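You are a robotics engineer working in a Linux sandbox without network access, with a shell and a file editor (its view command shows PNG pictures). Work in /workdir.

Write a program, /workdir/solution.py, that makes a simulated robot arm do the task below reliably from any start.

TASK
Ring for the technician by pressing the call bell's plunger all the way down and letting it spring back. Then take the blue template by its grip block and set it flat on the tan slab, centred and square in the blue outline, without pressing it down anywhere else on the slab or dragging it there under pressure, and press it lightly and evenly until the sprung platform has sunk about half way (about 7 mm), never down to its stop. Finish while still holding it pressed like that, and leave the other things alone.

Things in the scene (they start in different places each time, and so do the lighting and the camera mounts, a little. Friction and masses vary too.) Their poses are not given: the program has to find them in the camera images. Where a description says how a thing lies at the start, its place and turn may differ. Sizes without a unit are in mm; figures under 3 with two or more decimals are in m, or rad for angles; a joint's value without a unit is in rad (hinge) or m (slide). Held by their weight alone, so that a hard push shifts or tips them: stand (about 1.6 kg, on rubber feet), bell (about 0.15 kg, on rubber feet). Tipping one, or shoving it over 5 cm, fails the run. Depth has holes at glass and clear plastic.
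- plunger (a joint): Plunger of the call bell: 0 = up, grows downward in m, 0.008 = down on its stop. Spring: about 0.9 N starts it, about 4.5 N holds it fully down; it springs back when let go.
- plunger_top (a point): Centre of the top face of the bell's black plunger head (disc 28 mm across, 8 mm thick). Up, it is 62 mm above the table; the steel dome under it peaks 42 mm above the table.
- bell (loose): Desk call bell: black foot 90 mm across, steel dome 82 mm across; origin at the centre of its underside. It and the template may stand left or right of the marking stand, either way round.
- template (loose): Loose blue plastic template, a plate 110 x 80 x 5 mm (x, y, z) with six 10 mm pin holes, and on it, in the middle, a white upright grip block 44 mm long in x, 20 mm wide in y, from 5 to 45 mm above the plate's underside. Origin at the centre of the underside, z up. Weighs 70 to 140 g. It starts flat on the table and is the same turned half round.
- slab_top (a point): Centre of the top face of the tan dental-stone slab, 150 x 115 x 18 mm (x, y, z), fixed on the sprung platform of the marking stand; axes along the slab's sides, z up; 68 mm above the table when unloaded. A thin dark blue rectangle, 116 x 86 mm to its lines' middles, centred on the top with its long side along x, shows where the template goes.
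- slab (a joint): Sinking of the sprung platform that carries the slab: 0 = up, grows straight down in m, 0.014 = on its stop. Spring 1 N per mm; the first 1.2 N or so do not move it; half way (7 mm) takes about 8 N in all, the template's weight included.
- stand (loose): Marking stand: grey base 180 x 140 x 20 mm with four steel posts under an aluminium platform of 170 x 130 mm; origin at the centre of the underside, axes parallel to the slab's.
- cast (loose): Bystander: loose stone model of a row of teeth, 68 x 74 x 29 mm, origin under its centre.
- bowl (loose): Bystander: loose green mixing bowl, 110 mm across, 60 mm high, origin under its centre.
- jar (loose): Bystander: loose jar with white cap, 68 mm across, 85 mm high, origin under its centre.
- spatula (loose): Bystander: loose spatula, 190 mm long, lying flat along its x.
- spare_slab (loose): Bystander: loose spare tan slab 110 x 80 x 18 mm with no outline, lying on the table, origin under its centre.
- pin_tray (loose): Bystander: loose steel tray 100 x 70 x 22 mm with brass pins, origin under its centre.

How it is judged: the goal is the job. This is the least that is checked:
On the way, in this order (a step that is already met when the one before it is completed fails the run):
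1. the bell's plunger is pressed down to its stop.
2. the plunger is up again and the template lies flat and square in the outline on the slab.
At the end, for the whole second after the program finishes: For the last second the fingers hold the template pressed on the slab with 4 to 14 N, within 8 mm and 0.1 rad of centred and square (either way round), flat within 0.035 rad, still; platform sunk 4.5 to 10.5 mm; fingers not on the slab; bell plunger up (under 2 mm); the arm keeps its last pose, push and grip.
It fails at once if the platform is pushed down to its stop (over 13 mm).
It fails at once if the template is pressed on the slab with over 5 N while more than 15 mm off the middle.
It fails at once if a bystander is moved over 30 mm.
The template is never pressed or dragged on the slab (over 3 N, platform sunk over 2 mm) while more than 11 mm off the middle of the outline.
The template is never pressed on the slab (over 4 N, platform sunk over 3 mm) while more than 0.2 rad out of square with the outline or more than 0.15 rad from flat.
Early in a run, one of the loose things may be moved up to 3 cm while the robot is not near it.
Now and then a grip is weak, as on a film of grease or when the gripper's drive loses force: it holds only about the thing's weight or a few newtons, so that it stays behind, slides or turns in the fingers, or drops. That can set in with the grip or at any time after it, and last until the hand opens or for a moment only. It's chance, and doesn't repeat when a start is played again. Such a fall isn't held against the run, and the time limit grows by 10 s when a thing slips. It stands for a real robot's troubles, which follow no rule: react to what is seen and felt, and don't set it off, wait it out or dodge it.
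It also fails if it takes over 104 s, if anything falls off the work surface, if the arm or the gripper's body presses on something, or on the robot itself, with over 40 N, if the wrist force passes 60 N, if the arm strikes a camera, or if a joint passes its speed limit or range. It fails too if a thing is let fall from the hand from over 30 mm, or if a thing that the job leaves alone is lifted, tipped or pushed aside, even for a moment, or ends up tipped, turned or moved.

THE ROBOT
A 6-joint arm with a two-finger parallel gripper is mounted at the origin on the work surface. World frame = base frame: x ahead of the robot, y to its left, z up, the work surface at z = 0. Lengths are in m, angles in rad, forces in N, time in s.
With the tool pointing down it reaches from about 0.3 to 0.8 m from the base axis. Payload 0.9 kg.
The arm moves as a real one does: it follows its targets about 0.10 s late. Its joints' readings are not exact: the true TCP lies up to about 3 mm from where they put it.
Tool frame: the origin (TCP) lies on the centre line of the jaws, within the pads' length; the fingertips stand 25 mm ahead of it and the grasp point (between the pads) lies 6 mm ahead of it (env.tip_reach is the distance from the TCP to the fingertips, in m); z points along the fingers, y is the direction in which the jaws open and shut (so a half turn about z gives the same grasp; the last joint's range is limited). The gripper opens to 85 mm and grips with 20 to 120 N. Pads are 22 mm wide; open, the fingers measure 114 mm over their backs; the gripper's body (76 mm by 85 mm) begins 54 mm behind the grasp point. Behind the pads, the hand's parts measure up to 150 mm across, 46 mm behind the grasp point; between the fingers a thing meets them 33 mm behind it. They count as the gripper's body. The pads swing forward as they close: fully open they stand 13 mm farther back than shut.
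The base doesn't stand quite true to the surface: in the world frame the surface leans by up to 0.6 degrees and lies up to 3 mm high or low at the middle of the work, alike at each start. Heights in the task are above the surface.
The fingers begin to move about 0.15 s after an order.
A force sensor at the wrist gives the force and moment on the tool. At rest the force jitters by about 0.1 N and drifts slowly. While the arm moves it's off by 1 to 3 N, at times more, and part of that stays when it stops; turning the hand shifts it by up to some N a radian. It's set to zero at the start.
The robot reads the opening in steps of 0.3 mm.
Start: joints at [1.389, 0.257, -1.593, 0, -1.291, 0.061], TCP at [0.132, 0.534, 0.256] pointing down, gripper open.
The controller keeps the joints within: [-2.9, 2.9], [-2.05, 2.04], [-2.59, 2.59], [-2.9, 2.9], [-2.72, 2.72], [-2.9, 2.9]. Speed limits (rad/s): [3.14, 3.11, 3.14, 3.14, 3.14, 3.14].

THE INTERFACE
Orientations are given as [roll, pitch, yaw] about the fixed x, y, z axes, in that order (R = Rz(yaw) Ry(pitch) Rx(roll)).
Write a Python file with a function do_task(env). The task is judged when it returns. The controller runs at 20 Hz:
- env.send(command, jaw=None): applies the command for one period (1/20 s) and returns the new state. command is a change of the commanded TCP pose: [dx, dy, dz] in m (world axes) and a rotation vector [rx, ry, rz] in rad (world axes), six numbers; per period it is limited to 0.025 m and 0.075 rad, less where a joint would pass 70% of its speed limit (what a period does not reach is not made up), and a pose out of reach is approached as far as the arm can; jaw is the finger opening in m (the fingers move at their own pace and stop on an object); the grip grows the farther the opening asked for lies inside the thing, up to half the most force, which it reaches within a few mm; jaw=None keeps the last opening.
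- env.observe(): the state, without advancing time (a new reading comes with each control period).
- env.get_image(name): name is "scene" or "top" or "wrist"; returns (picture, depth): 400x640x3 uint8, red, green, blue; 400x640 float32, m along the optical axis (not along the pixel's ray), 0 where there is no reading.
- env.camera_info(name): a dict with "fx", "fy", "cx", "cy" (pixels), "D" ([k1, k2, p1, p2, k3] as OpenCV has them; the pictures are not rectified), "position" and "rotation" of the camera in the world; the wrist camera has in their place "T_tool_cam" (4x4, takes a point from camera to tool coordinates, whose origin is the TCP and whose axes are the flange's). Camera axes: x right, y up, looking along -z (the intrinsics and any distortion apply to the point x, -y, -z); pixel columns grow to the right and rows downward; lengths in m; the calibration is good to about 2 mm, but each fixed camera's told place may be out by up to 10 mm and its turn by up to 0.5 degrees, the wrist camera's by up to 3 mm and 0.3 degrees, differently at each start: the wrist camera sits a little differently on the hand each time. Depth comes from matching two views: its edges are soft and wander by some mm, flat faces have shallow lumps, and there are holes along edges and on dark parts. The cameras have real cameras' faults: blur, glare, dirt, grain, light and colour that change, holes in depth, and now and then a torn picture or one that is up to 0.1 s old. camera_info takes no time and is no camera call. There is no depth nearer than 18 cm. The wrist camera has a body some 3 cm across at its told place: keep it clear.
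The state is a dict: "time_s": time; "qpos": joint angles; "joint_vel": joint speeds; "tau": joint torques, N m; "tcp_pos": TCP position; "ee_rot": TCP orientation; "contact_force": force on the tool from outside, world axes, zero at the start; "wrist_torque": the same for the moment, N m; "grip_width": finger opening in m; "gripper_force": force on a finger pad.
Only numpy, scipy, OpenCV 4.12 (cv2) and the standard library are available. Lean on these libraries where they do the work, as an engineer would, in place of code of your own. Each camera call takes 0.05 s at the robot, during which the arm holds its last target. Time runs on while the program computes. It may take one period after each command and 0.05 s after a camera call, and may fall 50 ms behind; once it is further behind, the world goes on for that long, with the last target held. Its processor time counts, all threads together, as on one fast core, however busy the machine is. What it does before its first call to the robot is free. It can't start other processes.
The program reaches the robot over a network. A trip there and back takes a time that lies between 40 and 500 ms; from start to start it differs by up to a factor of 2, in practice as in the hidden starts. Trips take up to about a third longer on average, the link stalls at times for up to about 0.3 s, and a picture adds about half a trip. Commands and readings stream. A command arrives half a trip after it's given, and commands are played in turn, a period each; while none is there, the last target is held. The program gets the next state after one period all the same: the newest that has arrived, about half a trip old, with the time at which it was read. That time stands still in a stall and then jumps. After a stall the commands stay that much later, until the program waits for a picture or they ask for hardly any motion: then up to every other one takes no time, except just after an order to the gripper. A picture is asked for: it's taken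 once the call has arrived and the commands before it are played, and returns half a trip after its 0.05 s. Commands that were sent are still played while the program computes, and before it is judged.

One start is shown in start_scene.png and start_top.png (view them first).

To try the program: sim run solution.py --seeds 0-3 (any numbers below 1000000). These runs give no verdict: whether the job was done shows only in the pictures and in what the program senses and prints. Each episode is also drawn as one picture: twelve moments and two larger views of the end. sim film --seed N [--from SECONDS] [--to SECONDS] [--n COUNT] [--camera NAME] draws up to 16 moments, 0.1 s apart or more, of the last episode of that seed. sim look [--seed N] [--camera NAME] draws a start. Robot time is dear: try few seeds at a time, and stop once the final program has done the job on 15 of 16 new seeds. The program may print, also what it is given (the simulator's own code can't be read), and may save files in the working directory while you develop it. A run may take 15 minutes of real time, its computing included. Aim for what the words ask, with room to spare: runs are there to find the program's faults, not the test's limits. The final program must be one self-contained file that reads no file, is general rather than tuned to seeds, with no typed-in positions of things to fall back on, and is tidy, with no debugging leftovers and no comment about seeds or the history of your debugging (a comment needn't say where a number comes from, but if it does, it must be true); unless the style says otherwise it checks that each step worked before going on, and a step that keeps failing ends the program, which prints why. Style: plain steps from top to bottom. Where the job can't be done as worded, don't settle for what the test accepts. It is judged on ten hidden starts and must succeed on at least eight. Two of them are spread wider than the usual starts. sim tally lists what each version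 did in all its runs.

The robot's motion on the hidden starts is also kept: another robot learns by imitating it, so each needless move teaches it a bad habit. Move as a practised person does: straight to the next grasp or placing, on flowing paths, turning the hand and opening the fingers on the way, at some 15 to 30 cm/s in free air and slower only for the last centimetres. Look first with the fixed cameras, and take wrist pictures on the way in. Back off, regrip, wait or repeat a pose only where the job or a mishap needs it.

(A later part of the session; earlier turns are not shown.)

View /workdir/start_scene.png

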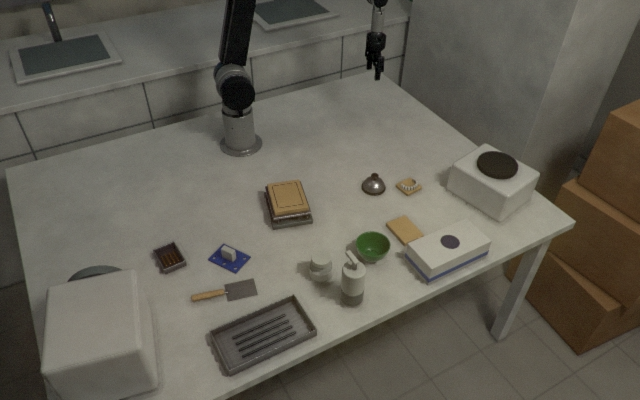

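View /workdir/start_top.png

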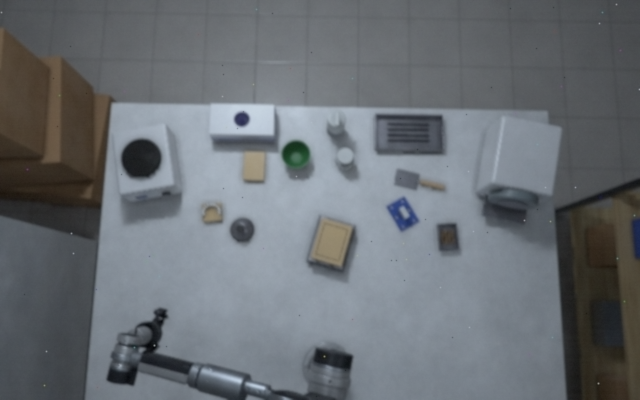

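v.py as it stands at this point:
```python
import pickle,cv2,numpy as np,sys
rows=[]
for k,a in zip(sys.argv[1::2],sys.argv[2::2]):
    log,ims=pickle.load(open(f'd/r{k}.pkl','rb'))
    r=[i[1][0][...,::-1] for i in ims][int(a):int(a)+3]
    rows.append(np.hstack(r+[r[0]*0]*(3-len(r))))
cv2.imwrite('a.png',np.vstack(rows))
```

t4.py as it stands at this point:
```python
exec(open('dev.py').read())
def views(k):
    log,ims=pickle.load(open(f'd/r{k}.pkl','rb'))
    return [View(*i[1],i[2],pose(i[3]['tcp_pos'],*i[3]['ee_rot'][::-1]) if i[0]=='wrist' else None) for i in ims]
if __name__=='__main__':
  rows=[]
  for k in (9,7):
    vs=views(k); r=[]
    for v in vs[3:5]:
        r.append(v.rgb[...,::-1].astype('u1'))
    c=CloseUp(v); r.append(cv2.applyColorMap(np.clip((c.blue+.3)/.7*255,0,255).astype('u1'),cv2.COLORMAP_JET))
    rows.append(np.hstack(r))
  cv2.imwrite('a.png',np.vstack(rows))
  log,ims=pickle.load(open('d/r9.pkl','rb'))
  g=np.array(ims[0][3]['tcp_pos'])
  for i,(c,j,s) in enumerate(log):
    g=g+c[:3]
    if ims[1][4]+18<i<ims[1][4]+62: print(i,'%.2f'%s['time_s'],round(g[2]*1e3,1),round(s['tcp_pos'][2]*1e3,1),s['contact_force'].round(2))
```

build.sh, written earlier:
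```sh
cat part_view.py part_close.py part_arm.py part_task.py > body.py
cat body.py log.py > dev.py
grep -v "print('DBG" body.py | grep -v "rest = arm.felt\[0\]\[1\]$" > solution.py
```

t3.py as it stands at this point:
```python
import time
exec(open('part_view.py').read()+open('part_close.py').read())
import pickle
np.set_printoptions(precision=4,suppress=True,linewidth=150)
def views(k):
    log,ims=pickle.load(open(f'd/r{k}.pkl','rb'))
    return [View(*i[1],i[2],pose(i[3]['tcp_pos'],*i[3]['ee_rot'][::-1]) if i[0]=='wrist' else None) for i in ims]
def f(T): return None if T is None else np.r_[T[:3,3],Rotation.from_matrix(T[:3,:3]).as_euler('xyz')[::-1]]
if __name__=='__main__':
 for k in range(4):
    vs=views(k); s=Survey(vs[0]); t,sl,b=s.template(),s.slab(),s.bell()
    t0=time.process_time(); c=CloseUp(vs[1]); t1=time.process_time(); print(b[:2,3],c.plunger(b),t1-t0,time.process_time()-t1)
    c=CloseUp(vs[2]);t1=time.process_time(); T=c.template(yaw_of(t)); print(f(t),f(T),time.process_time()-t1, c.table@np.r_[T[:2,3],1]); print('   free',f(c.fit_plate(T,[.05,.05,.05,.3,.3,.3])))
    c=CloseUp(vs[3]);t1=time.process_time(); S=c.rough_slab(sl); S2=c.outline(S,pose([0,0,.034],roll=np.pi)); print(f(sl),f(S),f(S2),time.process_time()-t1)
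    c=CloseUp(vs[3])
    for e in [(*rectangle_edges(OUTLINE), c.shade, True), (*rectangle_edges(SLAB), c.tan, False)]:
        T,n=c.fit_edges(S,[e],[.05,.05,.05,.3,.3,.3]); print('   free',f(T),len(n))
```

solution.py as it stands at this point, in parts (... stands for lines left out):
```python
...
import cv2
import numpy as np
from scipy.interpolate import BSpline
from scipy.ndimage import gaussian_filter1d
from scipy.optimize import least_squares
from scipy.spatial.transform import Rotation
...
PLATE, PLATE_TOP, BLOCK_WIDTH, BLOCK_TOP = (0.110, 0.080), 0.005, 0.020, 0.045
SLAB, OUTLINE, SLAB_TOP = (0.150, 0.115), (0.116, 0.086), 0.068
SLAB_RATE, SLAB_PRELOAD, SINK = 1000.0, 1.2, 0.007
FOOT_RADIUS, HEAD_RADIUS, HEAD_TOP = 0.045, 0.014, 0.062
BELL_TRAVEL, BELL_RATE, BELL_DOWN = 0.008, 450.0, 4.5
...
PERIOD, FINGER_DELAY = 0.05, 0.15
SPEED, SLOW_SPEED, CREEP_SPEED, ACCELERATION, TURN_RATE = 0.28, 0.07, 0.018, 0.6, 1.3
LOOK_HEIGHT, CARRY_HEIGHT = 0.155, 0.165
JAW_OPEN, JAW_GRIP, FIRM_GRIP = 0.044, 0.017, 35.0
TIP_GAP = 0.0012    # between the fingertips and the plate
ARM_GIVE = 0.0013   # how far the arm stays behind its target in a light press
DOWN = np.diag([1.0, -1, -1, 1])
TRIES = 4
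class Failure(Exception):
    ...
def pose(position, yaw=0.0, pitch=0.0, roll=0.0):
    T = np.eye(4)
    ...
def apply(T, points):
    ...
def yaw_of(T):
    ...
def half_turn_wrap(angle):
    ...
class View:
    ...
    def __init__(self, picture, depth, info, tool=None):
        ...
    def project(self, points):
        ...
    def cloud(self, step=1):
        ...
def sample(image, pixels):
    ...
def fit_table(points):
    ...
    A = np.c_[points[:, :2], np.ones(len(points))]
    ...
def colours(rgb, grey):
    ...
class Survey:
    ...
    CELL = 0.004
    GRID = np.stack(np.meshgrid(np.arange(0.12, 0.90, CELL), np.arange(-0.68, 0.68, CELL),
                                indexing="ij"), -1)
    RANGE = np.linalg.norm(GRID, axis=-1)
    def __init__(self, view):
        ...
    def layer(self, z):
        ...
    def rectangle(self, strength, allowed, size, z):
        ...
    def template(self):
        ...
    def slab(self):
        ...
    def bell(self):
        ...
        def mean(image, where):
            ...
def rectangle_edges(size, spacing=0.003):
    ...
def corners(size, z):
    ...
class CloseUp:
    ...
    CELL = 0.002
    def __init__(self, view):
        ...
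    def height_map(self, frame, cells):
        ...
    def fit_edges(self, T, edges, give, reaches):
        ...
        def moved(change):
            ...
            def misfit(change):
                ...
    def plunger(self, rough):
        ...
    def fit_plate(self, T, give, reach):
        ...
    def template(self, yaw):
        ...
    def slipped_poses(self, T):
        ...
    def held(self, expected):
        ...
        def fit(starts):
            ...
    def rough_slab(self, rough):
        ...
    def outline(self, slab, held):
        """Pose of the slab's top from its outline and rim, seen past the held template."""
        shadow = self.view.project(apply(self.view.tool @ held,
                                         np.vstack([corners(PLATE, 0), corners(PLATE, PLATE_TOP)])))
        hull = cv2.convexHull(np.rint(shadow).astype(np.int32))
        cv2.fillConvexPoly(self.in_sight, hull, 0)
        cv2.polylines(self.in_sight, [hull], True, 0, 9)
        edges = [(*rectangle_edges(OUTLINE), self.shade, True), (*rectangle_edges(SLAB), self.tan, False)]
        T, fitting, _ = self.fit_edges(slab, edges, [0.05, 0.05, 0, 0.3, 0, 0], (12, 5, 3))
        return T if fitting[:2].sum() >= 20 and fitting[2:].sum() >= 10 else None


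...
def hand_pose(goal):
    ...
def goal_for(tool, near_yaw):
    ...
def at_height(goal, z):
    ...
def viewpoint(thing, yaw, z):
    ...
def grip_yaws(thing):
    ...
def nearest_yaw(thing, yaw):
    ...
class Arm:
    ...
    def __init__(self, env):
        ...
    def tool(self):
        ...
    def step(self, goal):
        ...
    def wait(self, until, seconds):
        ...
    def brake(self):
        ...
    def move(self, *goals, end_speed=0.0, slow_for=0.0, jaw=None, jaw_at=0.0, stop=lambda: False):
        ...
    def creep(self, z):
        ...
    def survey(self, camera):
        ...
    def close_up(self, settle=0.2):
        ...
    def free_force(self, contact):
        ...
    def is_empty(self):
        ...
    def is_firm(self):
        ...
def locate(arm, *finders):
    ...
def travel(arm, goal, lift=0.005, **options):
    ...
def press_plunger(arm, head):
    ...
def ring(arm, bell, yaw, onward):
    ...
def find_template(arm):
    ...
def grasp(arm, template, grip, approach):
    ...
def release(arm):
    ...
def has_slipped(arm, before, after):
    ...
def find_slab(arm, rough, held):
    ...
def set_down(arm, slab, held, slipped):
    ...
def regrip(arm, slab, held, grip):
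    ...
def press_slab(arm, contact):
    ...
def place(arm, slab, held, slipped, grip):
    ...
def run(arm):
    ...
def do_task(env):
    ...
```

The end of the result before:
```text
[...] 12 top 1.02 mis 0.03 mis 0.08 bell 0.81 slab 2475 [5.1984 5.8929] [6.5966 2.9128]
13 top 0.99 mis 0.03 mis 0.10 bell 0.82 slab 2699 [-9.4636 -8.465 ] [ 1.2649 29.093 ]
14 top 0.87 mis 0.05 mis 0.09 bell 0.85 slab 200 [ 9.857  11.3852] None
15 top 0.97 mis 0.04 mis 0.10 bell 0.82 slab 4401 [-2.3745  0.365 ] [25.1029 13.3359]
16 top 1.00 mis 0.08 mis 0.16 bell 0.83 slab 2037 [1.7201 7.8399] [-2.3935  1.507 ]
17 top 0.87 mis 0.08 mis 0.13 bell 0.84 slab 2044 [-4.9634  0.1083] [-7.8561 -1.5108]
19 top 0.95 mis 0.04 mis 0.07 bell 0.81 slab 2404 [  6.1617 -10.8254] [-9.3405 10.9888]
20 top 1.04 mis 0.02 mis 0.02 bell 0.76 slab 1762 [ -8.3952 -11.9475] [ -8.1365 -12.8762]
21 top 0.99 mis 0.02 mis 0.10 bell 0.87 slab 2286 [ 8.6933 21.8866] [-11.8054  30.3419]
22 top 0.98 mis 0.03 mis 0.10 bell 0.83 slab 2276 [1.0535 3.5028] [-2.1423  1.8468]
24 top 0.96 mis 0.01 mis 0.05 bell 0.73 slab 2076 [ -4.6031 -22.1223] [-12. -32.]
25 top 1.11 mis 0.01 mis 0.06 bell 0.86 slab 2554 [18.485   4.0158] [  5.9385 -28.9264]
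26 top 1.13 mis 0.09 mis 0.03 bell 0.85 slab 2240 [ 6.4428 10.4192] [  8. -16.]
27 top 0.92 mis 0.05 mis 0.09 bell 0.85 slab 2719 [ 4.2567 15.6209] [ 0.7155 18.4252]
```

```bash
cd /workdir; mk(){ (cat dev.py; echo "MODE='$1';ARG=$2"; cat inj.py) > inj_$1.py; }
off(){ (cat dev.py; cat <<E
_loc=locate
def locate(arm,*f):
    r=_loc(arm,*f)
    if len(f)==3:
        for T in r: T[:2,3]+=($1,$2)
    else: print('relocate',[x.__name__ for x in f])
    return r
E
) > inj_off.py; }
off 0.045 0.02; sim run inj_off.py --seeds 12; off -0.045 -0.02; sim run inj_off.py --seeds 13
mk drop 37; sim run inj_drop.py --seeds 14
```

```bash
cd /workdir; cat solution.py
```

```text
seed 12: ran (21.62 s, 0.33 s of it while the program computed)
  peaks (forces smoothed over 0.04 s; joint_speed as a share of its limit): {'wrist_N': 10.28, 'joint_speed': 0.39}
  printed:
    DBG rising [[0.6, 3.1], [5.2, 0.4], [11.7, -1.0]] peak 9.9
    DBG height_error 2.0
    DBG template [538.4, 235.0, 5.9, -1.07, 0.0, 0.0] 11.9167
    DBG grasp [-0.4 -0.6  0.   0.1 -0.2 -0.5 -0.2  2.5] 60.3331196308136
    DBG slip [1.3, 0.7, -0.3, 0.002, -0.007, 0.0] 60.45177340507507 0.019403999999999998
    DBG slip [-0.4, 0.1, 0.3, -0.003, 0.008, 0.0] 61.333454847335815 0.019403999999999998
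    DBG final [0.9, 3.1, -7.0, 0.025, 0.0, 0.001] True F 8.3 free -0.72 rest -0.27 geo 7.7
    Done: holding the template 3.2 mm off centre with 8.3 N.
    saved 28 t 20.0917
seed 12 drawn, picture: /workdir/pics/film_45_12.png
1 run
seed 13: ran (22.95 s, 0.32 s of it while the program computed)
  peaks (forces smoothed over 0.04 s; joint_speed as a share of its limit): {'wrist_N': 10.6, 'joint_speed': 0.36}
  printed:
    DBG rising [[0.7, 3.8], [4.7, 1.1], [10.3, -1.4]] peak 10.9
    DBG height_error 2.0
    DBG template [498.0, 276.3, 5.3, -0.992, 0.0, 0.0] 12.45
    DBG grasp [ 0.4  0.8  0.5  0.5 -0.6 -1.  -0.2  6. ] 60.95661163330078
    DBG slip [-1.1, -1.1, 0.5, -0.001, 0.008, 0.0] 59.979920983314514 0.019403999999999998
    DBG slip [0.2, 0.1, -0.2, -0.001, -0.01, -0.0] 61.00945830345154 0.019403999999999998
    DBG final [1.1, 0.1, -7.3, -0.0, -0.003, 0.001] True F 8.2 free -1.19 rest -1.03 geo 7.6
    Done: holding the template 1.1 mm off centre with 8.2 N.
    saved 29 t 21.475
seed 13 drawn, picture: /workdir/pics/film_46_13.png
1 run
seed 14: ran (21.73 s, 0.25 s of it while the program computed)
  peaks (forces smoothed over 0.04 s; joint_speed as a share of its limit): {'wrist_N': 7.36, 'joint_speed': 0.17}
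  printed:
    DBG rising [[1.4, 2.6], [4.1, 0.8], [9.9, -1.3]] peak 7.2
    DBG height_error 1.4
    DBG template [562.8, -330.8, 6.8, 0.034, 0.0, 0.0] 9.55
    DBG grasp [-0.3 -0.1  0.3  0.5  0.1 -0.2 -0.5  7.6] 60.99855065345764
    DBG lost 14.6083 [0.4807 0.0712 0.1657]
    Stopped: the fixed cameras do not show the template.
    saved 30 t 20.2417
seed 14 drawn, picture: /workdir/pics/film_47_14.png
1 run
```

```text
"""Ring the call bell, then hold the template pressed in the outline on the sprung slab."""
import cv2
import numpy as np
from scipy.interpolate import BSpline
from scipy.ndimage import gaussian_filter1d
from scipy.optimize import least_squares
from scipy.spatial.transform import Rotation

cv2.setNumThreads(1)

# The things (m, N, N/m).
PLATE, PLATE_TOP, BLOCK_WIDTH, BLOCK_TOP = (0.110, 0.080), 0.005, 0.020, 0.045
SLAB, OUTLINE, SLAB_TOP = (0.150, 0.115), (0.116, 0.086), 0.068
SLAB_RATE, SLAB_PRELOAD, SINK = 1000.0, 1.2, 0.007
FOOT_RADIUS, HEAD_RADIUS, HEAD_TOP = 0.045, 0.014, 0.062
BELL_TRAVEL, BELL_RATE, BELL_DOWN = 0.008, 450.0, 4.5

# The motion (s, m, rad, N).
PERIOD, FINGER_DELAY = 0.05, 0.15
SPEED, SLOW_SPEED, CREEP_SPEED, ACCELERATION, TURN_RATE = 0.28, 0.07, 0.018, 0.6, 1.3
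LOOK_HEIGHT, CARRY_HEIGHT = 0.155, 0.165
JAW_OPEN, JAW_GRIP, FIRM_GRIP = 0.044, 0.017, 35.0
TIP_GAP = 0.0012    # between the fingertips and the plate
ARM_GIVE = 0.0013   # how far the arm stays behind its target in a light press
DOWN = np.diag([1.0, -1, -1, 1])
TRIES = 4


class Failure(Exception):
    """A step keeps failing."""


# ---------------------------------------------------------------- geometry

def pose(position, yaw=0.0, pitch=0.0, roll=0.0):
    T = np.eye(4)
    T[:3, :3] = Rotation.from_euler("xyz", [roll, pitch, yaw]).as_matrix()
    T[:3, 3] = position
    return T


def apply(T, points):
    return np.asarray(points) @ T[:3, :3].T + T[:3, 3]


def yaw_of(T):
    return np.arctan2(T[1, 0], T[0, 0])


def half_turn_wrap(angle):
    return (angle + np.pi / 2) % np.pi - np.pi / 2


# ---------------------------------------------------------------- pictures

class View:
    """One picture, its depth, and the camera's pose (x right, y down, z ahead)."""

    def __init__(self, picture, depth, info, tool=None):
        self.rgb, self.depth, self.tool = picture.astype(np.float32), depth, tool
        self.K = np.array([[info["fx"], 0, info["cx"]], [0, info["fy"], info["cy"]], [0, 0, 1]])
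        self.D = np.asarray(info["D"], float)
        if tool is None:
            camera = pose(info["position"], *info["rotation"][::-1])
        else:
            camera = tool @ info["T_tool_cam"]
        self.camera = camera @ DOWN
        self.from_world = np.linalg.inv(self.camera)

    def project(self, points):
        """Pixels (column, row) of world points."""
        p = apply(self.from_world, points)
        x, y = p[..., 0] / p[..., 2], p[..., 1] / p[..., 2]
        k1, k2, p1, p2, k3 = self.D
        r2 = np.minimum(x * x + y * y, 1.2)
        radial = 1 + r2 * (k1 + r2 * (k2 + r2 * k3))
        u = x * radial + 2 * p1 * x * y + p2 * (r2 + 2 * x * x)
        v = y * radial + 2 * p2 * x * y + p1 * (r2 + 2 * y * y)
        return np.stack([self.K[0, 0] * u + self.K[0, 2], self.K[1, 1] * v + self.K[1, 2]], -1)

    def cloud(self, step=1):
        """World point of every step-th pixel; NaN where there is no depth."""
        depth = self.depth[::step, ::step]
        pixels = np.dstack(np.meshgrid(*(np.arange(0.0, n, step) for n in self.depth.shape[::-1])))
        rays = cv2.undistortPoints(pixels.reshape(-1, 1, 2), self.K, self.D).reshape(pixels.shape)
        depth = np.where(depth > 0, depth, np.nan)[..., None]
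        return apply(self.camera, np.dstack([rays * depth, depth]))


def sample(image, pixels):
    return cv2.remap(image, pixels.astype(np.float32), None, cv2.INTER_LINEAR,
                     borderMode=cv2.BORDER_REPLICATE)


def fit_table(points):
    """Plane z = a x + b y + c through the commonest level among the points."""
    points = points[np.abs(points[:, 2]) < 0.04]
    if len(points) < 100:
        raise Failure("the table does not show in the depth picture")
    A = np.c_[points[:, :2], np.ones(len(points))]
    plane = np.array([0, 0, np.median(points[:, 2])])
    for _ in range(4):
        error = np.abs(points[:, 2] - A @ plane)
        near = error <= 3 * np.median(error)
        plane = np.linalg.lstsq(A[near], points[near, 2], rcond=None)[0]
    return plane


def colours(rgb, grey):
    """Blueness, tan-ness and greenness, with the table's colour taken as grey."""
    r, g, b = cv2.split(rgb / grey.astype(np.float32))
    total = r + g + b + 0.15
    return (b - (r + g) / 2) / total, (r - b) / total, (g - (r + b) / 2) / total


class Survey:
    """Rough places of the things, from a fixed camera's picture laid out on a map of the table."""
    CELL = 0.004
    GRID = np.stack(np.meshgrid(np.arange(0.12, 0.90, CELL), np.arange(-0.68, 0.68, CELL),
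                                indexing="ij"), -1)
    RANGE = np.linalg.norm(GRID, axis=-1)

    def __init__(self, view):
        self.view = view
        cloud = view.cloud(2)
        distance = np.hypot(cloud[..., 0], cloud[..., 1])
        work = (distance > 0.25) & (distance < 0.8) & (cloud[..., 0] > 0.1)
        a, b, c = fit_table(cloud[work][::5])
        height = cloud[..., 2] - a * cloud[..., 0] - b * cloud[..., 1] - c
        known = np.isfinite(height).astype(np.float32)
        self.height = (cv2.GaussianBlur(np.nan_to_num(height).astype(np.float32), (0, 0), 0.8)
                       / (cv2.GaussianBlur(known, (0, 0), 0.8) + 1e-3))
        self.grey = np.median(view.rgb[::2, ::2][work & (np.abs(height) < 0.01)], axis=0)
        self.rgb = cv2.GaussianBlur(view.rgb, (0, 0), 0.8)

    def layer(self, z):
        """Colour and height maps, true to place for whatever is at height z."""
        pixels = self.view.project(np.dstack([self.GRID, np.full(self.RANGE.shape, z)]))
        return sample(self.rgb, pixels), sample(self.height, pixels / 2)

    def rectangle(self, strength, allowed, size, z):
        """Pose of the patch of the given colour that is most like a rectangle of that size."""
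        strength = np.where(allowed & (self.RANGE > 0.2) & (self.RANGE < 0.85), strength, 0)
        level = max(0.5 * np.sort(strength, axis=None)[-120], 0.02)
        mask = cv2.morphologyEx((strength > level).astype(np.uint8), cv2.MORPH_CLOSE, np.ones((3, 3)))
        best, found = 0.6, None
        for contour in cv2.findContours(mask, cv2.RETR_EXTERNAL, cv2.CHAIN_APPROX_NONE)[0]:
            if len(contour) < 30:
                continue
            (column, row), sides, angle = cv2.minAreaRect(contour)
            misfit = np.abs(np.log((np.sort(sides)[::-1] + 0.5) * self.CELL / size)).sum()
            if misfit < best:
                yaw = np.radians(90 - angle if sides[0] > sides[1] else -angle)
                x, y = self.GRID[0, 0] + self.CELL * np.array([row, column])
                best, found = misfit, pose([x, y, z], half_turn_wrap(yaw))
        return found

    def template(self):
        rgb, height = self.layer(PLATE_TOP)
        return self.rectangle(colours(rgb, self.grey)[0], height < 0.09, PLATE, 0.0)

    def slab(self):
        rgb, height = self.layer(SLAB_TOP)
        return self.rectangle(colours(rgb, self.grey)[1], height > 0.04, SLAB, SLAB_TOP)

    def bell(self):
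        """A colourless disc, darker than the table all round, with a hump of the right height."""
        rgb, height = self.layer(0.02)
        blue, tan, green = colours(rgb, self.grey)
        shade = np.log((rgb / self.grey).mean(-1) + 0.05).astype(np.float32)
        x, y = np.mgrid[-16:17, -16:17] * self.CELL
        radius, bearing = np.hypot(x, y), np.arctan2(y, x)

        def mean(image, where):
            return cv2.filter2D(image, -1, (where / where.sum()).astype(np.float32))

        rim, around = (radius > 0.024) & (radius < 0.040), (radius > 0.050) & (radius < 0.064)
        sectors = [np.cos(bearing - a) > 0.9 for a in np.arange(8) * np.pi / 4]
        contrast = np.sort([mean(shade, around & s) - mean(shade, rim & s) for s in sectors], 0)[:4].mean(0)
        top = mean(height, radius < 0.022)
        hump = top - mean(height, around)
        tint = mean(np.maximum.reduce([blue, tan, green]), radius < 0.04)
        score = np.minimum(contrast, 0.6) + 15 * np.minimum(hump, 0.03) - 6 * np.maximum(tint - 0.02, 0)
        score += 0.1 * contrast
        score[(top > 0.07) | (hump < 0.012) | (contrast < 0.05) | (self.RANGE < 0.25) | (self.RANGE > 0.82)] = 0
        best = np.unravel_index(score.argmax(), score.shape)
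        return pose([*self.GRID[best], 0.0]) if score[best] > 0.4 else None


def rectangle_edges(size, spacing=0.003):
    """Points along a centred rectangle's sides, and their outward directions."""
    points, outward = [], []
    for axis in (0, 1):
        half = size[1 - axis] / 2 - 0.004
        for along in np.arange(-half, half, spacing):
            for sign in (1, -1):
                out = sign * np.eye(3)[axis]
                points.append(out * size[axis] / 2 + along * np.eye(3)[1 - axis])
                outward.append(out)
    return np.array(points), np.array(outward)


def corners(size, z):
    return np.array([[x * size[0] / 2, y * size[1] / 2, z] for x in (1, -1) for y in (1, -1)])


class CloseUp:
    """Exact poses of the things, from a wrist picture."""
    CELL = 0.002

    def __init__(self, view):
        self.view, self.cloud = view, view.cloud(2)
        self.table = fit_table(self.cloud[::3, ::3].reshape(-1, 3))
        self.height = self.cloud[..., 2] - self.cloud[..., :2] @ self.table[:2] - self.table[2]
        grey = np.median(view.rgb[::2, ::2][np.abs(self.height) < 0.003][::7], axis=0)
        rgb = cv2.GaussianBlur(view.rgb, (0, 0), 0.8)
        self.blue, self.tan, _ = colours(rgb, grey)
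        red, green, blue = cv2.split(rgb / grey.astype(np.float32))
        self.plate = (blue + green) / 2 - red
        # In this mix the tan stone and its purplish outline both vanish, and the plate stands out.
        self.plate_on_slab = 2 * (green - 0.83 * red)
        self.shade = np.log(red + 0.1)
        self.in_sight = np.ones(view.depth.shape, np.uint8)
        knuckles = int(view.project(apply(view.tool, [0.012, 0, -0.015]))[1])
        self.in_sight[knuckles:] = 0
        self.in_sight[:2] = self.in_sight[:, :2] = self.in_sight[:, -2:] = 0

    def height_map(self, frame, cells):
        """Heights on a square grid about a frame's origin; NaN where nothing is seen."""
        seen = np.isfinite(self.height)
        index = np.rint(apply(np.linalg.inv(frame), self.cloud[seen])[:, :2] / self.CELL).astype(int) + cells
        inside = ((index >= 0) & (index <= 2 * cells)).all(1)
        heights = np.full((2 * cells + 1,) * 2, np.nan, np.float32)
        heights[tuple(index[inside].T)] = self.height[seen][inside]
        return heights

    def fit_edges(self, T, edges, give, reaches):
        """Moves a pose until its model's edges lie on the picture's.

        edges: (points, outward directions, image, whether a dark line or a step down).
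        give: how far x, y, z, yaw, pitch and roll may be expected to change.
        Returns the pose and, for the sides +x, -x, +y, -y, how many points fit and are in sight.
        """
        points, outward = (np.vstack([edge[i] for edge in edges]) for i in (0, 1))
        kind = np.concatenate([np.full(len(edge[0]), i) for i, edge in enumerate(edges)])
        start, change = T, np.zeros(6)

        def moved(change):
            scaled = change * give
            return start @ pose(scaled[:3], *scaled[3:])

        for reach in reaches:
            pixels = self.view.project(apply(T, points))
            normals = self.view.project(apply(T, points + 0.001 * outward)) - pixels
            normals /= np.linalg.norm(normals, axis=1, keepdims=True)
            offsets = np.arange(-reach - 6, reach + 6.1, 0.25)
            across = pixels[:, None] + offsets[:, None] * normals[:, None]
            response = np.zeros(across.shape[:2])
            for i, (_, _, image, is_line) in enumerate(edges):
                profile = sample(image, across[kind == i])
                if is_line:
                    response[kind == i] = 60 * gaussian_filter1d(profile, 8, order=2)
                else:
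                    filled = np.roll(profile, 24, 1) > 0.04
                    response[kind == i] = -50 * gaussian_filter1d(profile, 5, order=1) * filled
            is_peak = (response >= np.roll(response, 1, 1)) & (response >= np.roll(response, -1, 1))
            response *= is_peak & (np.abs(offsets) <= reach)
            # Take the innermost clear peak: other edges may lie just outside the model's.
            clear = response > np.maximum(0.3 * response.max(1, keepdims=True), 0.15)
            found = across[np.arange(len(across)), clear.argmax(1)]
            use = clear.any(1) & (sample(self.in_sight, found[None])[0] > 0)
            if use.sum() < 12:
                return T, np.zeros(4), np.zeros(4)

            def misfit(change):
                gap = self.view.project(apply(moved(change), points[use])) - found[use]
                return np.r_[(gap * normals[use]).sum(1), change]

            result = least_squares(misfit, change, loss="soft_l1" if reach > 5 else "cauchy",
                                   f_scale=0.7, ftol=1e-3, max_nfev=15)
            change, T = result.x, moved(result.x)
        side = np.c_[outward[:, 0] > 0, outward[:, 0] < 0, outward[:, 1] > 0, outward[:, 1] < 0]
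        return (T, side[use][np.abs(result.fun[:-6]) < 1.5].sum(0),
                side[sample(self.in_sight, pixels[None])[0] > 0].sum(0))

    def plunger(self, rough):
        """Centre of the plunger's top face: where the bell's shape fits the heights."""
        cells = 65
        heights = self.height_map(pose(rough[:3, 3]), cells)
        radius = np.hypot(*np.mgrid[-28:29, -28:29]) * self.CELL
        dome = 0.008 + 0.034 * np.sqrt(np.clip(1 - (radius / 0.041) ** 2, 0, 1))
        model = np.where(radius < HEAD_RADIUS, HEAD_TOP, np.where(radius < FOOT_RADIUS, dome, 0))
        score = 0
        for level in np.arange(0, 0.07, 0.01):
            at_level = (np.abs(model - level) <= 0.005) & (radius < 0.056)
            agrees = np.where(np.isnan(heights), 0, np.where(np.abs(heights - level) < 0.007, 1, -1))
            score = score + cv2.filter2D(agrees.astype(np.float32), -1, at_level.astype(np.float32),
                                         borderType=cv2.BORDER_CONSTANT)
        best = np.unravel_index(score.argmax(), score.shape)
        if score[best] < 0.45 * (radius < 0.056).sum():
            return None
        centre = rough[:2, 3] + (np.array(best) - cells) * self.CELL
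        head = ((np.linalg.norm(self.cloud[..., :2] - centre, axis=-1) < HEAD_RADIUS + 0.003)
                & (np.abs(self.height - HEAD_TOP) < 0.005))
        if head.sum() > 300:
            centre = self.cloud[head][:, :2].mean(0)
        return np.r_[centre, self.table @ np.r_[centre, 1] + HEAD_TOP]

    def fit_plate(self, T, give, reach):
        """The template's pose from its silhouette; None if that isn't found near T."""
        points, outward = rectangle_edges(PLATE)
        eye = apply(np.linalg.inv(T), self.view.camera[:3, 3])
        points[:, 2] = np.where(((eye - points) * outward).sum(1) > 0, 0, PLATE_TOP)
< truncated lines 314-468 >
...ntil, seconds):
        """Holds still until the condition is met; returns whether it was."""
        for _ in range(round(seconds / PERIOD)):
            if until():
                return True
            self.step(self.goal)
        return until()

    def brake(self):
        for share in (0.75, 0.67, 0.5):
            self.step(self.goal + share * self.pace)

    def move(self, *goals, end_speed=0.0, slow_for=0.0, jaw=None, jaw_at=0.0, stop=lambda: False):
        """One flowing move that rounds off all goals but the last; False if stop() cut it short.

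        The fingers get their order jaw_at seconds after the start or, if negative, before the end.
        """
        points = np.array([self.goal, *goals])
        degree = min(2, len(points) - 1)
        knots = np.r_[[0] * degree, np.linspace(0, 1, len(points) - degree + 1), [1] * degree]
        path = BSpline(knots, points, degree)(np.linspace(0, 1, 300))
        steps = np.diff(path, axis=0)
        length = np.hypot(np.linalg.norm(steps[:, :3], axis=1),
                          np.linalg.norm(steps[:, 3:], axis=1) * SPEED / TURN_RATE) + 1e-9
        along = np.r_[0, np.cumsum(length)]
        bend = np.linalg.norm(np.diff(steps[:, :3] / length[:, None], axis=0), axis=1) / length[1:]
        limit = np.minimum(SPEED, np.sqrt(1.5 * ACCELERATION / (np.r_[0, bend, 0] + 1e-6)))
        limit = np.where(along > along[-1] - slow_for, np.minimum(limit, SLOW_SPEED), limit)
        limit[0], limit[-1] = 0.0, end_speed
        gain = 2 * ACCELERATION * along
        speeding_up = np.minimum.accumulate(limit ** 2 - gain) + gain
        slowing_down = np.minimum.accumulate((limit ** 2 + gain)[::-1])[::-1] - gain
        speed = np.sqrt(np.minimum(speeding_up, slowing_down).clip(0))
        times = np.r_[0, np.cumsum(2 * length / (speed[:-1] + speed[1:] + 1e-9))]
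        for t in np.linspace(0, times[-1], int(np.ceil(times[-1] / PERIOD)) + 1)[1:]:
            if jaw is not None and t >= (jaw_at if jaw_at >= 0 else times[-1] + jaw_at):
                self.jaw = jaw
            self.step(np.array([np.interp(t, times, column) for column in path.T]))
            if stop():
                return False
        return True

    def creep(self, z):
        """One period's slow step up or down towards a height."""
        change = np.clip(z - self.goal[2], -CREEP_SPEED * PERIOD, CREEP_SPEED * PERIOD)
        self.step(at_height(self.goal, self.goal[2] + change))

    def survey(self, camera):
        return Survey(View(*self.env.get_image(camera), self.env.camera_info(camera)))

    def close_up(self, settle=0.2):
        """A wrist picture, taken once the arm has caught up; also starts a new record of forces."""
        self.wait(lambda: False, settle)
        picture, depth = self.env.get_image("wrist")
        self.state = self.env.observe()
        self.wait(lambda: np.linalg.norm(self.state["tcp_pos"] - self.goal[:3]) < 0.004, 0.5)
        self.felt = [(self.state["tcp_pos"][2], self.state["contact_force"][2])]
        return CloseUp(View(picture, depth, self.env.camera_info("wrist"), self.tool()))

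    def free_force(self, contact):
        """The sensor's upward force in free air, as it read on the way down to a contact height."""
        z, force = np.array(self.felt).T
        at_rest = np.median(force[:4])
        near = force[(z > contact + 0.002) & (z < contact + 0.015)]
        return at_rest + np.clip(np.median(near) - at_rest, -1.5, 0.8) if len(near) > 2 else at_rest

    def is_empty(self):
        return self.state["grip_width"] < JAW_GRIP + 0.001

    def is_firm(self):
        return not self.is_empty() and self.state["gripper_force"] > FIRM_GRIP


# ---------------------------------------------------------------- the steps

def locate(arm, *finders):
    """Rough poses of things, from the top camera or else the scene camera."""
    found = [None] * len(finders)
    for camera in ("top", "scene", "top"):
        survey = arm.survey(camera)
        found = [find(survey) if T is None else T for find, T in zip(finders, found)]
        missing = [find.__name__ for find, T in zip(finders, found) if T is None]
        if not missing:
            return found
    raise Failure("the fixed cameras do not show the " + " or the ".join(missing))


def travel(arm, goal, lift=0.005, **options):
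    """To a goal above the things, wide of the robot's base; rises at least by lift before it bends."""
    start, way = arm.goal, []
    if goal[2] > start[2] + lift + 0.02:
        top = at_height(start, goal[2])
        share = min(0.12 / (np.linalg.norm(goal[:2] - start[:2]) + 1e-6), 0.6)
        way = [at_height(start, start[2] + lift), top, top + share * (goal - top)]
    middle = ((way[-1] if way else start) + goal) / 2
    distance = np.hypot(*middle[:2])
    if distance < 0.36:
        way.append(np.r_[middle[:2] * (0.72 - distance) / distance, middle[2:]])
    return arm.move(*way, goal, **options)


def press_plunger(arm, head):
    """Pushes the plunger to its stop with the shut fingertips; returns the TCP's height there."""
    contact = head[2] + arm.env.tip_reach
    goal = np.r_[head[:2], contact + 0.004, arm.goal[3:]]
    arm.move(at_height(goal, contact + 0.04), goal, end_speed=CREEP_SPEED, slow_for=0.015)
    for seconds in np.arange(0, 5, PERIOD):
        z, force = np.array(arm.felt[-5:]).T
        force = force - arm.free_force(contact)
        if force[-1] > BELL_DOWN + 2.2:
            return z[-1] if abs(contact - BELL_TRAVEL - z[-1]) < 0.006 else None
        # Readings come late, so the target leads them by little more than the travel that is left.
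        left = np.clip((BELL_DOWN - force) / BELL_RATE, 0, BELL_TRAVEL)
        beyond = 0.0008 + 0.0015 * max(seconds - 1.3, 0)
        target = min(np.median(z - left) - beyond, contact - 0.005)
        arm.creep(max(target, contact - 2 * BELL_TRAVEL))
    return None


def ring(arm, bell, yaw, onward):
    """Rings the bell and goes on to the next goal; returns the camera's error in height."""
    for _ in range(TRIES):
        travel(arm, viewpoint(bell, yaw, LOOK_HEIGHT), jaw=0.0)
        head = arm.close_up().plunger(bell)
        if head is None:
            bell, = locate(arm, Survey.bell)
            continue
        bell = pose(np.r_[head[:2], 0])
        bottom = press_plunger(arm, head)
        if bottom is None:
            continue
        free, pressed = arm.free_force(bottom + BELL_TRAVEL), len(arm.felt)
        travel(arm, onward, jaw=JAW_OPEN, jaw_at=0.4)
        rising = [force - free for z, force in arm.felt[pressed:] if 0.0005 < z - bottom < 0.004]
        if len(rising) < 2 or max(rising) > 0.5:
            return head[2] - (bottom + BELL_TRAVEL - arm.env.tip_reach)
    raise Failure("the bell's plunger was not felt to reach its stop and spring back")


def find_template(arm):
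    """The template's pose, from the wrist camera; looks for it anew if it isn't below the hand."""
    for _ in range(TRIES):
        template = arm.close_up().template(arm.goal[3])
        if template is not None:
            if template[2, 2] < np.cos(0.75):
                raise Failure("the template leans too steeply to be taken by its block")
            turn = nearest_yaw(template, arm.goal[3]) - yaw_of(template)
            return template @ pose([0, 0, 0], np.pi * round(turn / np.pi))
        rough, = locate(arm, Survey.template)
        travel(arm, viewpoint(rough, nearest_yaw(rough, arm.goal[3]), CARRY_HEIGHT + 0.02))
    raise Failure("the template is not to be seen with its block up")


def grasp(arm, template, grip, approach):
    """Shuts the fingers on the block; returns the template's pose in the tool frame, or None."""
    goals = [goal_for(template @ pose([0, 0, up]) @ grip, arm.goal[3]) for up in (*approach, 0)]
    arm.move(*goals, slow_for=0.015, jaw=JAW_GRIP, jaw_at=-FINGER_DELAY)
    for _ in range(2):
        if arm.wait(arm.is_firm, 2.0):
            return np.linalg.inv(arm.tool()) @ template
        release(arm)
        arm.jaw = JAW_GRIP
    release(arm)
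    return None


def release(arm):
    arm.jaw = BLOCK_WIDTH + 0.012
    arm.wait(lambda: arm.state["grip_width"] > BLOCK_WIDTH + 0.008, 1.5)


def has_slipped(arm, before, after):
    """Whether the grip is weak, or the template has slid or turned between the pads."""
    change = np.linalg.inv(before) @ after
    return not arm.is_firm() or np.hypot(change[0, 3], change[2, 3]) > 0.003 or abs(change[0, 2]) > 0.06


def find_slab(arm, rough, held):
    """The slab's pose and the template's in the hand (None if it is gone), from one picture."""
    for _ in range(TRIES):
        picture = arm.close_up()
        if arm.is_empty():
            return rough, None
        seen, rough = picture.held(held), picture.rough_slab(rough)
        if rough is None:
            rough, = locate(arm, Survey.slab)
        elif seen is not None:
            slab = picture.outline(rough, seen)
            if slab is not None:
                return slab, seen
        rough = pose(rough[:3, 3], nearest_yaw(rough, arm.goal[3]))
        arm.move(viewpoint(rough, yaw_of(rough), CARRY_HEIGHT + 0.01))
    raise Failure("the wrist camera does not show the held template and the outline")


def set_down(arm, slab, held, slipped):
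    """Lowers the template to just over the outline.

    Returns the TCP's height for the first touch, or None if the template fell or touched too early.
    """
    goal = goal_for(slab @ np.linalg.inv(held), arm.goal[3])
    goal[4:] = np.clip(goal[4], -0.35, 0.35) if slipped else 0.0, 0.0
    plate = apply(hand_pose(goal) @ held, corners(PLATE, 0))
    goal[:3] += slab[:3, 3] - np.r_[plate[:, :2].mean(0), plate[:, 2].min()]
    contact, free = goal[2], arm.felt[0][1]
    clearance, end_speed = (0.001, 0.0) if slipped else (0.003, CREEP_SPEED)
    arrived = arm.move(at_height(goal, contact + 0.55 * (arm.goal[2] - contact)),
                       at_height(goal, contact + clearance), end_speed=end_speed, slow_for=0.015,
                       stop=lambda: arm.is_empty() or arm.felt[-1][1] - free > 3.5)
    return contact if arrived else None


def regrip(arm, slab, held, grip):
    """Lets go of the template on the slab and takes it anew; returns its pose in the hand, or None."""
    release(arm)
    lying = arm.close_up(settle=0).held(held)
    if lying is None:
        return None
    lying = arm.tool() @ lying
    return grasp(arm, pose(np.r_[lying[:2, 3], slab[2, 3]], yaw_of(lying)), grip, ())


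def press_slab(arm, contact):
    """Presses until the spring's force says the platform is half way down; returns the free-air force."""
    for _ in range(round(6 / PERIOD)):
        free = arm.free_force(contact)
        z, force = np.array(arm.felt[-5:]).T
        left = SINK - np.maximum(force - free - SLAB_PRELOAD, 0) / SLAB_RATE
        # Readings come late, so the target leads them by no more than the travel that is left.
        target = np.median((z - left)[-3:]) - ARM_GIVE
        if left[-1] == SINK:
            target = min(target, contact - 0.003)
        if arm.is_empty() or (np.ptp(z) < 0.0003 and abs(left[-1]) < 0.0012):
            break
        if abs(target - arm.goal[2]) < 0.0003:
            target = arm.goal[2]
        arm.creep(max(target, contact - SINK - 0.0065))
    return free


def place(arm, slab, held, slipped, grip):
    """Sets the template in the outline and presses it; False if it was lost from the hand."""
    for tries_left in reversed(range(TRIES + 1)):
        contact = set_down(arm, slab, held, slipped)
        if contact is None:
            arm.move(at_height(arm.goal, arm.state["tcp_pos"][2] + 0.02))
        elif slipped:
            held = regrip(arm, slab, held, grip)
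            if held is None:
                return False
            arm.move(at_height(arm.goal, arm.goal[2] + 0.012))
        else:
            free = press_slab(arm, contact)
            picture = arm.close_up(settle=0)
            seen = None if arm.is_empty() else picture.held(held)
            if seen is None:
                return False
            template = picture.view.tool @ seen
            sunk = picture.outline(pose(np.r_[slab[:2, 3], template[2, 3]], yaw_of(slab)), seen)
            if sunk is not None:
                slab = pose(np.r_[sunk[:2, 3], slab[2, 3]], yaw_of(sunk))
            error = np.linalg.inv(slab) @ template
            offset, force = np.hypot(*error[:2, 3]), arm.felt[-1][1] - free
            slipped, held = has_slipped(arm, held, seen) or error[2, 2] < np.cos(0.028), seen
            half_way = abs(force - SLAB_PRELOAD - SLAB_RATE * SINK) < 1.7
            if half_way and not slipped and offset < 0.004 and abs(yaw_of(error)) < 0.04:
                print(f"Done: holding the template {1000 * offset:.1f} mm off centre with {force:.1f} N.")
                return True
            if not tries_left:
                break
            arm.move(at_height(arm.goal, arm.goal[2] + SINK + (0.005 if slipped else 0.012)))
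            if slipped:
                continue
        seen = None if arm.is_empty() else arm.close_up().held(held)
        if seen is None:
            return False
        slipped, held = has_slipped(arm, held, seen), seen
    raise Failure("the template does not stay centred, flat and pressed half way")


def run(arm):
    bell, template, slab = locate(arm, Survey.bell, Survey.template, Survey.slab)

    # Take the ways round that turn the hand least, and spread the turn over the way there.
    start = arm.goal[3]
    yaw = min(grip_yaws(template), key=lambda a: 0.5 * abs(a - start) + abs(nearest_yaw(slab, a) - a))
    first, second = (np.linalg.norm(bell[:2, 3] - point) for point in (arm.goal[:2], template[:2, 3]))
    bell_yaw = start + (yaw - start) * first / (first + second)

    height_error = ring(arm, bell, bell_yaw, viewpoint(template, yaw, LOOK_HEIGHT))
    grip = pose([0, 0, PLATE_TOP + TIP_GAP + arm.env.tip_reach - height_error]) @ DOWN

    for _ in range(TRIES):
        template = find_template(arm)
        held = grasp(arm, template, grip, (0.075, 0.04))
        if held is not None:
            slab = pose(slab[:3, 3], nearest_yaw(slab, arm.goal[3]))
            over_slab = viewpoint(slab, yaw_of(slab), max(CARRY_HEIGHT, arm.goal[2] + 0.04))
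            if travel(arm, over_slab, lift=0.3 * (over_slab[2] - arm.goal[2]), stop=arm.is_empty):
                slab, seen = find_slab(arm, slab, held)
                if seen is not None and place(arm, slab, seen, has_slipped(arm, held, seen), grip):
                    return

        # The template is not in the hand: look for it below where it was last felt.
        below = pose(arm.state["tcp_pos"])
        arm.brake()
        travel(arm, viewpoint(below, arm.goal[3], CARRY_HEIGHT + 0.02), jaw=JAW_OPEN)
    raise Failure("the template keeps slipping from the fingers")


def do_task(env):
    try:
        run(Arm(env))
    except Failure as failure:
        print(f"Stopped: {failure}.")
```

```bash
cd /workdir; python3 v.py 28 2 30 3 30 6
```

View /workdir/a.png

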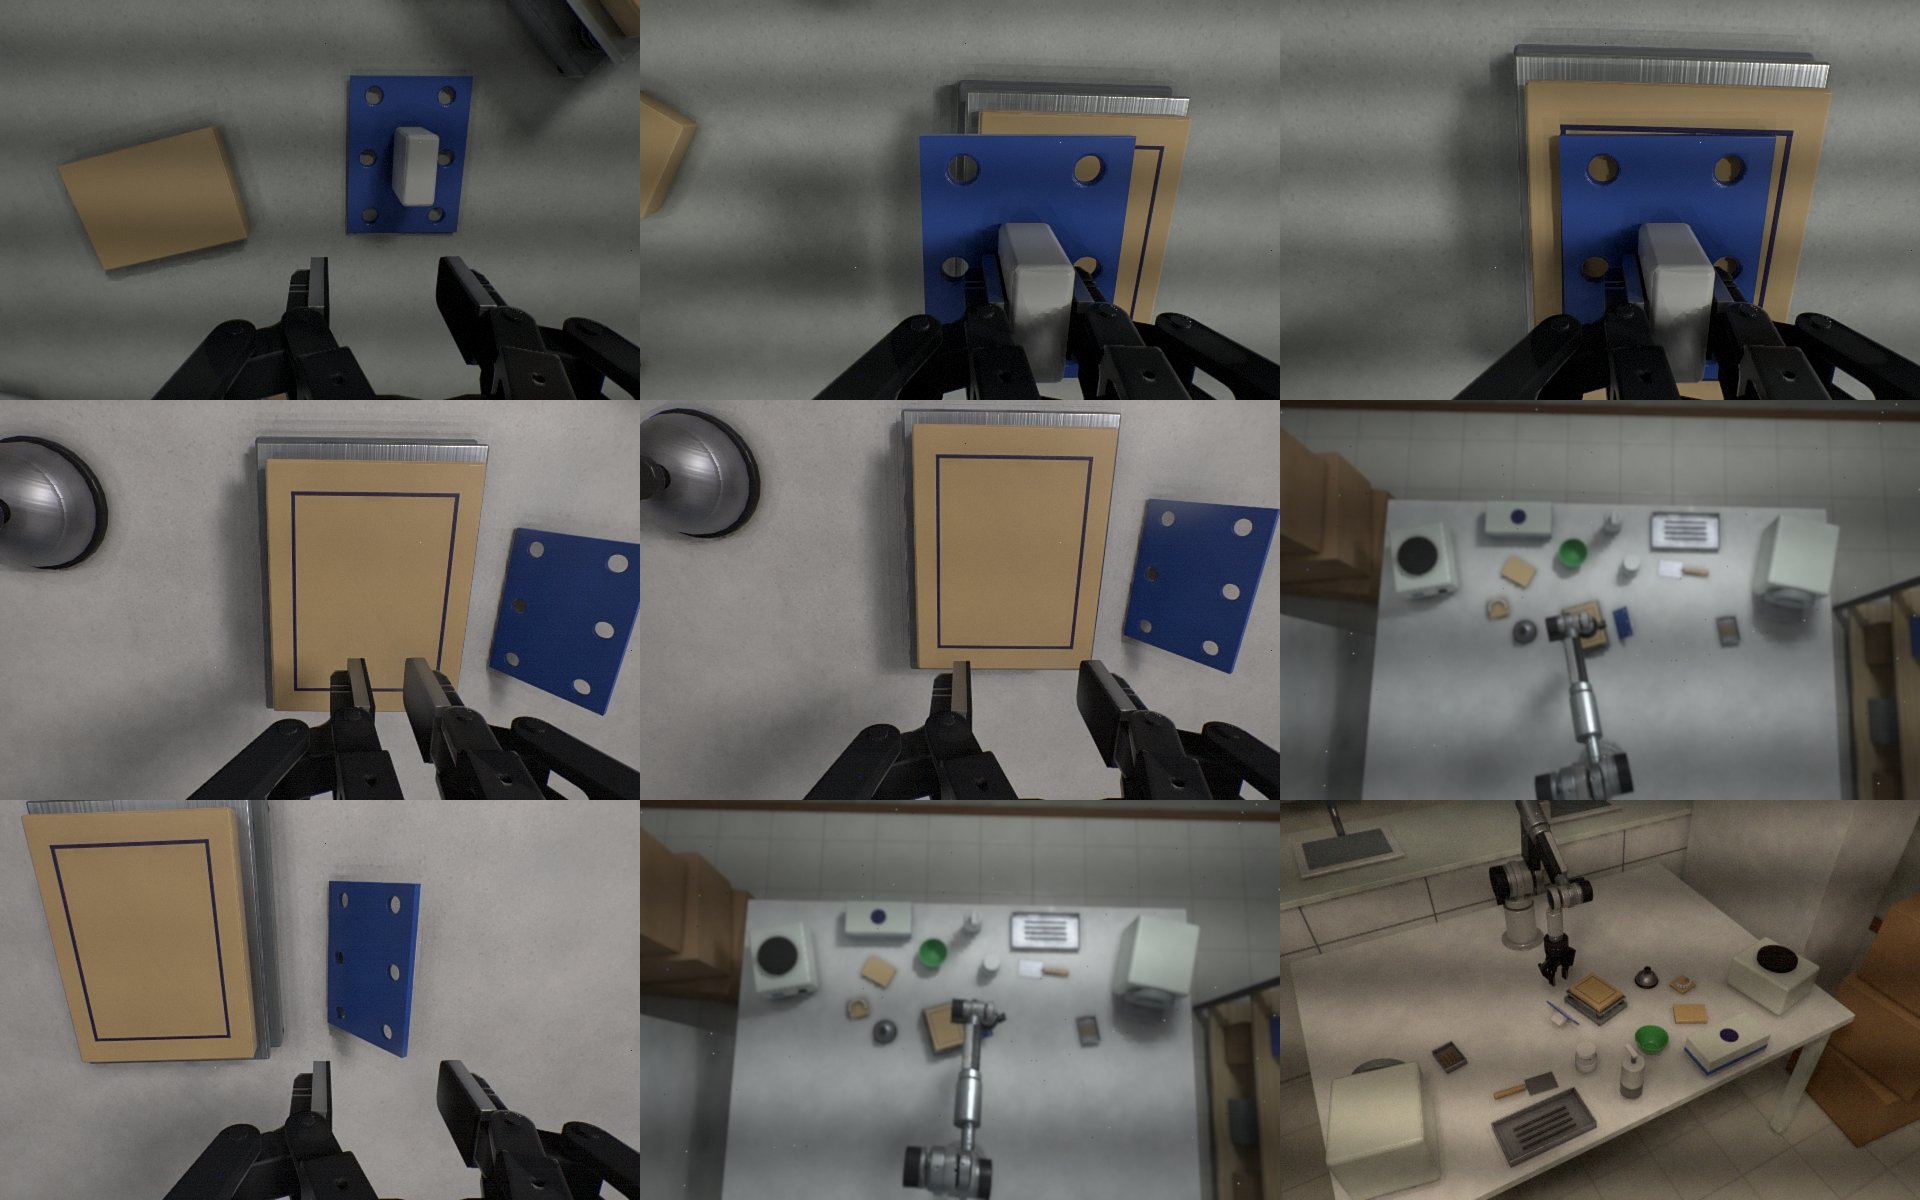

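```bash
cd /workdir; python3 - <<'E'
s=open('part_close.py').read()
a=s.index("        edges = [(*rectangle_edges(OUTLINE)")
s=s[:a]+'''        line, rim = (*rectangle_edges(OUTLINE), self.shade, True), (*rectangle_edges(SLAB), self.tan, False)
        give = [0.05, 0.05, 0, 0.3, 0, 0]
        T, fitting, _ = self.fit_edges(slab, [line, rim], give, (12, 5, 3))
        if fitting[:2].sum() < 20 or fitting[2:].sum() < 10:
            return None
        exact, fitting, _ = self.fit_edges(T, [line], give, (6, 3))
        return exact if fitting[:2].sum() >= 6 and fitting[2:].sum() >= 6 and fitting.sum() >= 25 else T
'''
s=s.replace('''        give: how far x, y, z, yaw, pitch and roll may be expected to change.
''','''        give: how far x, y, z, yaw, pitch and roll may be expected to change.
        reaches: how many pixels to search across the edges, round by round.
''').replace("filled = np.roll(profile, 24, 1) > 0.04","filled = np.roll(profile, 24, 1) > 0.04    # the colour is there 6 pixels inside")
open('part_close.py','w').write(s)
s=open('part_view.py').read()
s=s.replace('''        score = np.minimum(contrast, 0.6) + 15 * np.minimum(hump, 0.03) - 6 * np.maximum(tint - 0.02, 0)
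        score += 0.1 * contrast
        score[(top > 0.07) | (hump < 0.012) | (contrast < 0.05) | (self.RANGE < 0.25) | (self.RANGE > 0.82)] = 0
''','''        score = (np.minimum(contrast, 0.6) + 0.1 * contrast + 15 * np.minimum(hump, 0.03)
                 - 6 * np.maximum(tint - 0.02, 0))
        score[(top > 0.07) | (hump < 0.012) | (contrast < 0.05)] = 0
        score[(self.RANGE < 0.25) | (self.RANGE > 0.82)] = 0
''').replace("def cloud(self, step=1)","def cloud(self, step)")
open('part_view.py','w').write(s)
s=open('part_task.py').read()
s=s.replace('''"the fixed cameras do not show the " + " or the ".join(missing)''','''"the fixed cameras show no upright " + " or ".join(missing)''')
s=s.replace('''    bell, template, slab = locate(arm''','''    # Find the things roughly.
    bell, template, slab = locate(arm''').replace('''    height_error = ring(''','''    # Ring. The plunger's stop also tells how far the fingertips really are from what the camera sees.
    height_error = ring(''').replace('''        template = find_template(arm)
''','''        # Take the template, carry it over the slab, set it in the outline and press it.
        template = find_template(arm)
''')
open('part_task.py','w').write(s)
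E
sh build.sh; cat > t14.py <<'E'
from t4 import *
_f=CloseUp.fit_edges; L=[]
def fe(s,T,*a):
    r=_f(s,T,*a); L.append(r); return r
CloseUp.fit_edges=fe
for k in [4,5,10,11,12,13,20,21,22,24,27,28,29]:
    vs=views(k); sl=Survey(vs[0]).slab()
    c=CloseUp(vs[3]); H=c.held(pose([0,0,.032])@DOWN); S=c.outline(c.rough_slab(sl),H); a=L[-2][0]; n=L[-1][1]
    c=CloseUp(vs[4]); H=c.held(H); S2=S.copy(); S2[2,3]=(c.view.tool@H)[2,3]; S2=c.outline(S2,H)
    print(k,'refit-vs-both',fmt(np.linalg.inv(a)@S)[:4],n,'pressed-vs-hover',fmt(np.linalg.inv(S)@S2)[:4],L[-1][1])
E
python3 t14.py; python3 -m pyflakes solution.py; awk 'length>112' solution.py; grep -n "DBG\|rest =" solution.py
```

```text
4 refit-vs-both [0.2, 0.4, 0.0, -0.002] [26  0  7  7] pressed-vs-hover [-0.1, -0.7, -6.0, -0.001] [26  0  2  2]
5 refit-vs-both [0.2, -1.8, 0.0, 0.003] [26  0  9  8] pressed-vs-hover [0.6, 0.4, -5.0, 0.001] [26  0  0  7]
10 refit-vs-both [0.1, 0.2, 0.0, -0.002] [26  0 36 10] pressed-vs-hover [-0.4, -0.1, -7.2, -0.0] [14  0 23  0]
11 refit-vs-both [0.4, 0.1, 0.0, 0.0] [26  0 13 12] pressed-vs-hover [-0.0, -0.1, -7.0, -0.003] [26  0  2  0]
12 refit-vs-both [0.0, 0.1, 0.0, -0.001] [26  0 10 10] pressed-vs-hover [-0.4, 0.2, -6.4, 0.001] [26  0 21  0]
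13 refit-vs-both [0.0, 0.2, 0.0, -0.003] [26  5 36  5] pressed-vs-hover [-0.2, 0.3, -7.1, 0.001] [26  0 19  0]
20 refit-vs-both [0.4, -0.1, 0.0, -0.0] [21  0  6  1] pressed-vs-hover [-0.1, 0.0, -5.9, -0.001] [22  0  9  0]
21 refit-vs-both [0.0, 0.2, 0.0, 0.002] [26  0 34  1] pressed-vs-hover [-0.5, -1.2, -8.3, -0.0] [26  0  0  3]
22 refit-vs-both [0.1, 0.4, 0.0, -0.001] [26  0  8  8] pressed-vs-hover [-0.2, 0.2, -9.0, -0.0] [19  0 22  0]
24 refit-vs-both [0.0, -1.5, 0.0, 0.002] [26  0  4 36] pressed-vs-hover [0.1, 0.1, -6.6, 0.0] [26  0  0 21]
27 refit-vs-both [0.4, 0.2, 0.0, 0.0] [26  1 36 10] pressed-vs-hover [-0.6, -0.1, -7.9, -0.0] [26  0 22  0]
28 refit-vs-both [0.0, 0.0, 0.0, 0.0] [ 3  0  0 30] pressed-vs-hover [-0.2, -1.1, -7.0, -0.015] [18  0  0 23]
536:        at_rest = np.median(force[:4])
Traceback (most recent call last):
  File "/workdir/t14.py", line 9, in <module>
    c=CloseUp(vs[4]); H=c.held(H); S2=S.copy(); S2[2,3]=(c.view.tool@H)[2,3]; S2=c.outline(S2,H)
                                      ^^^^^^
AttributeError: 'NoneType' object has no attribute 'copy'
```

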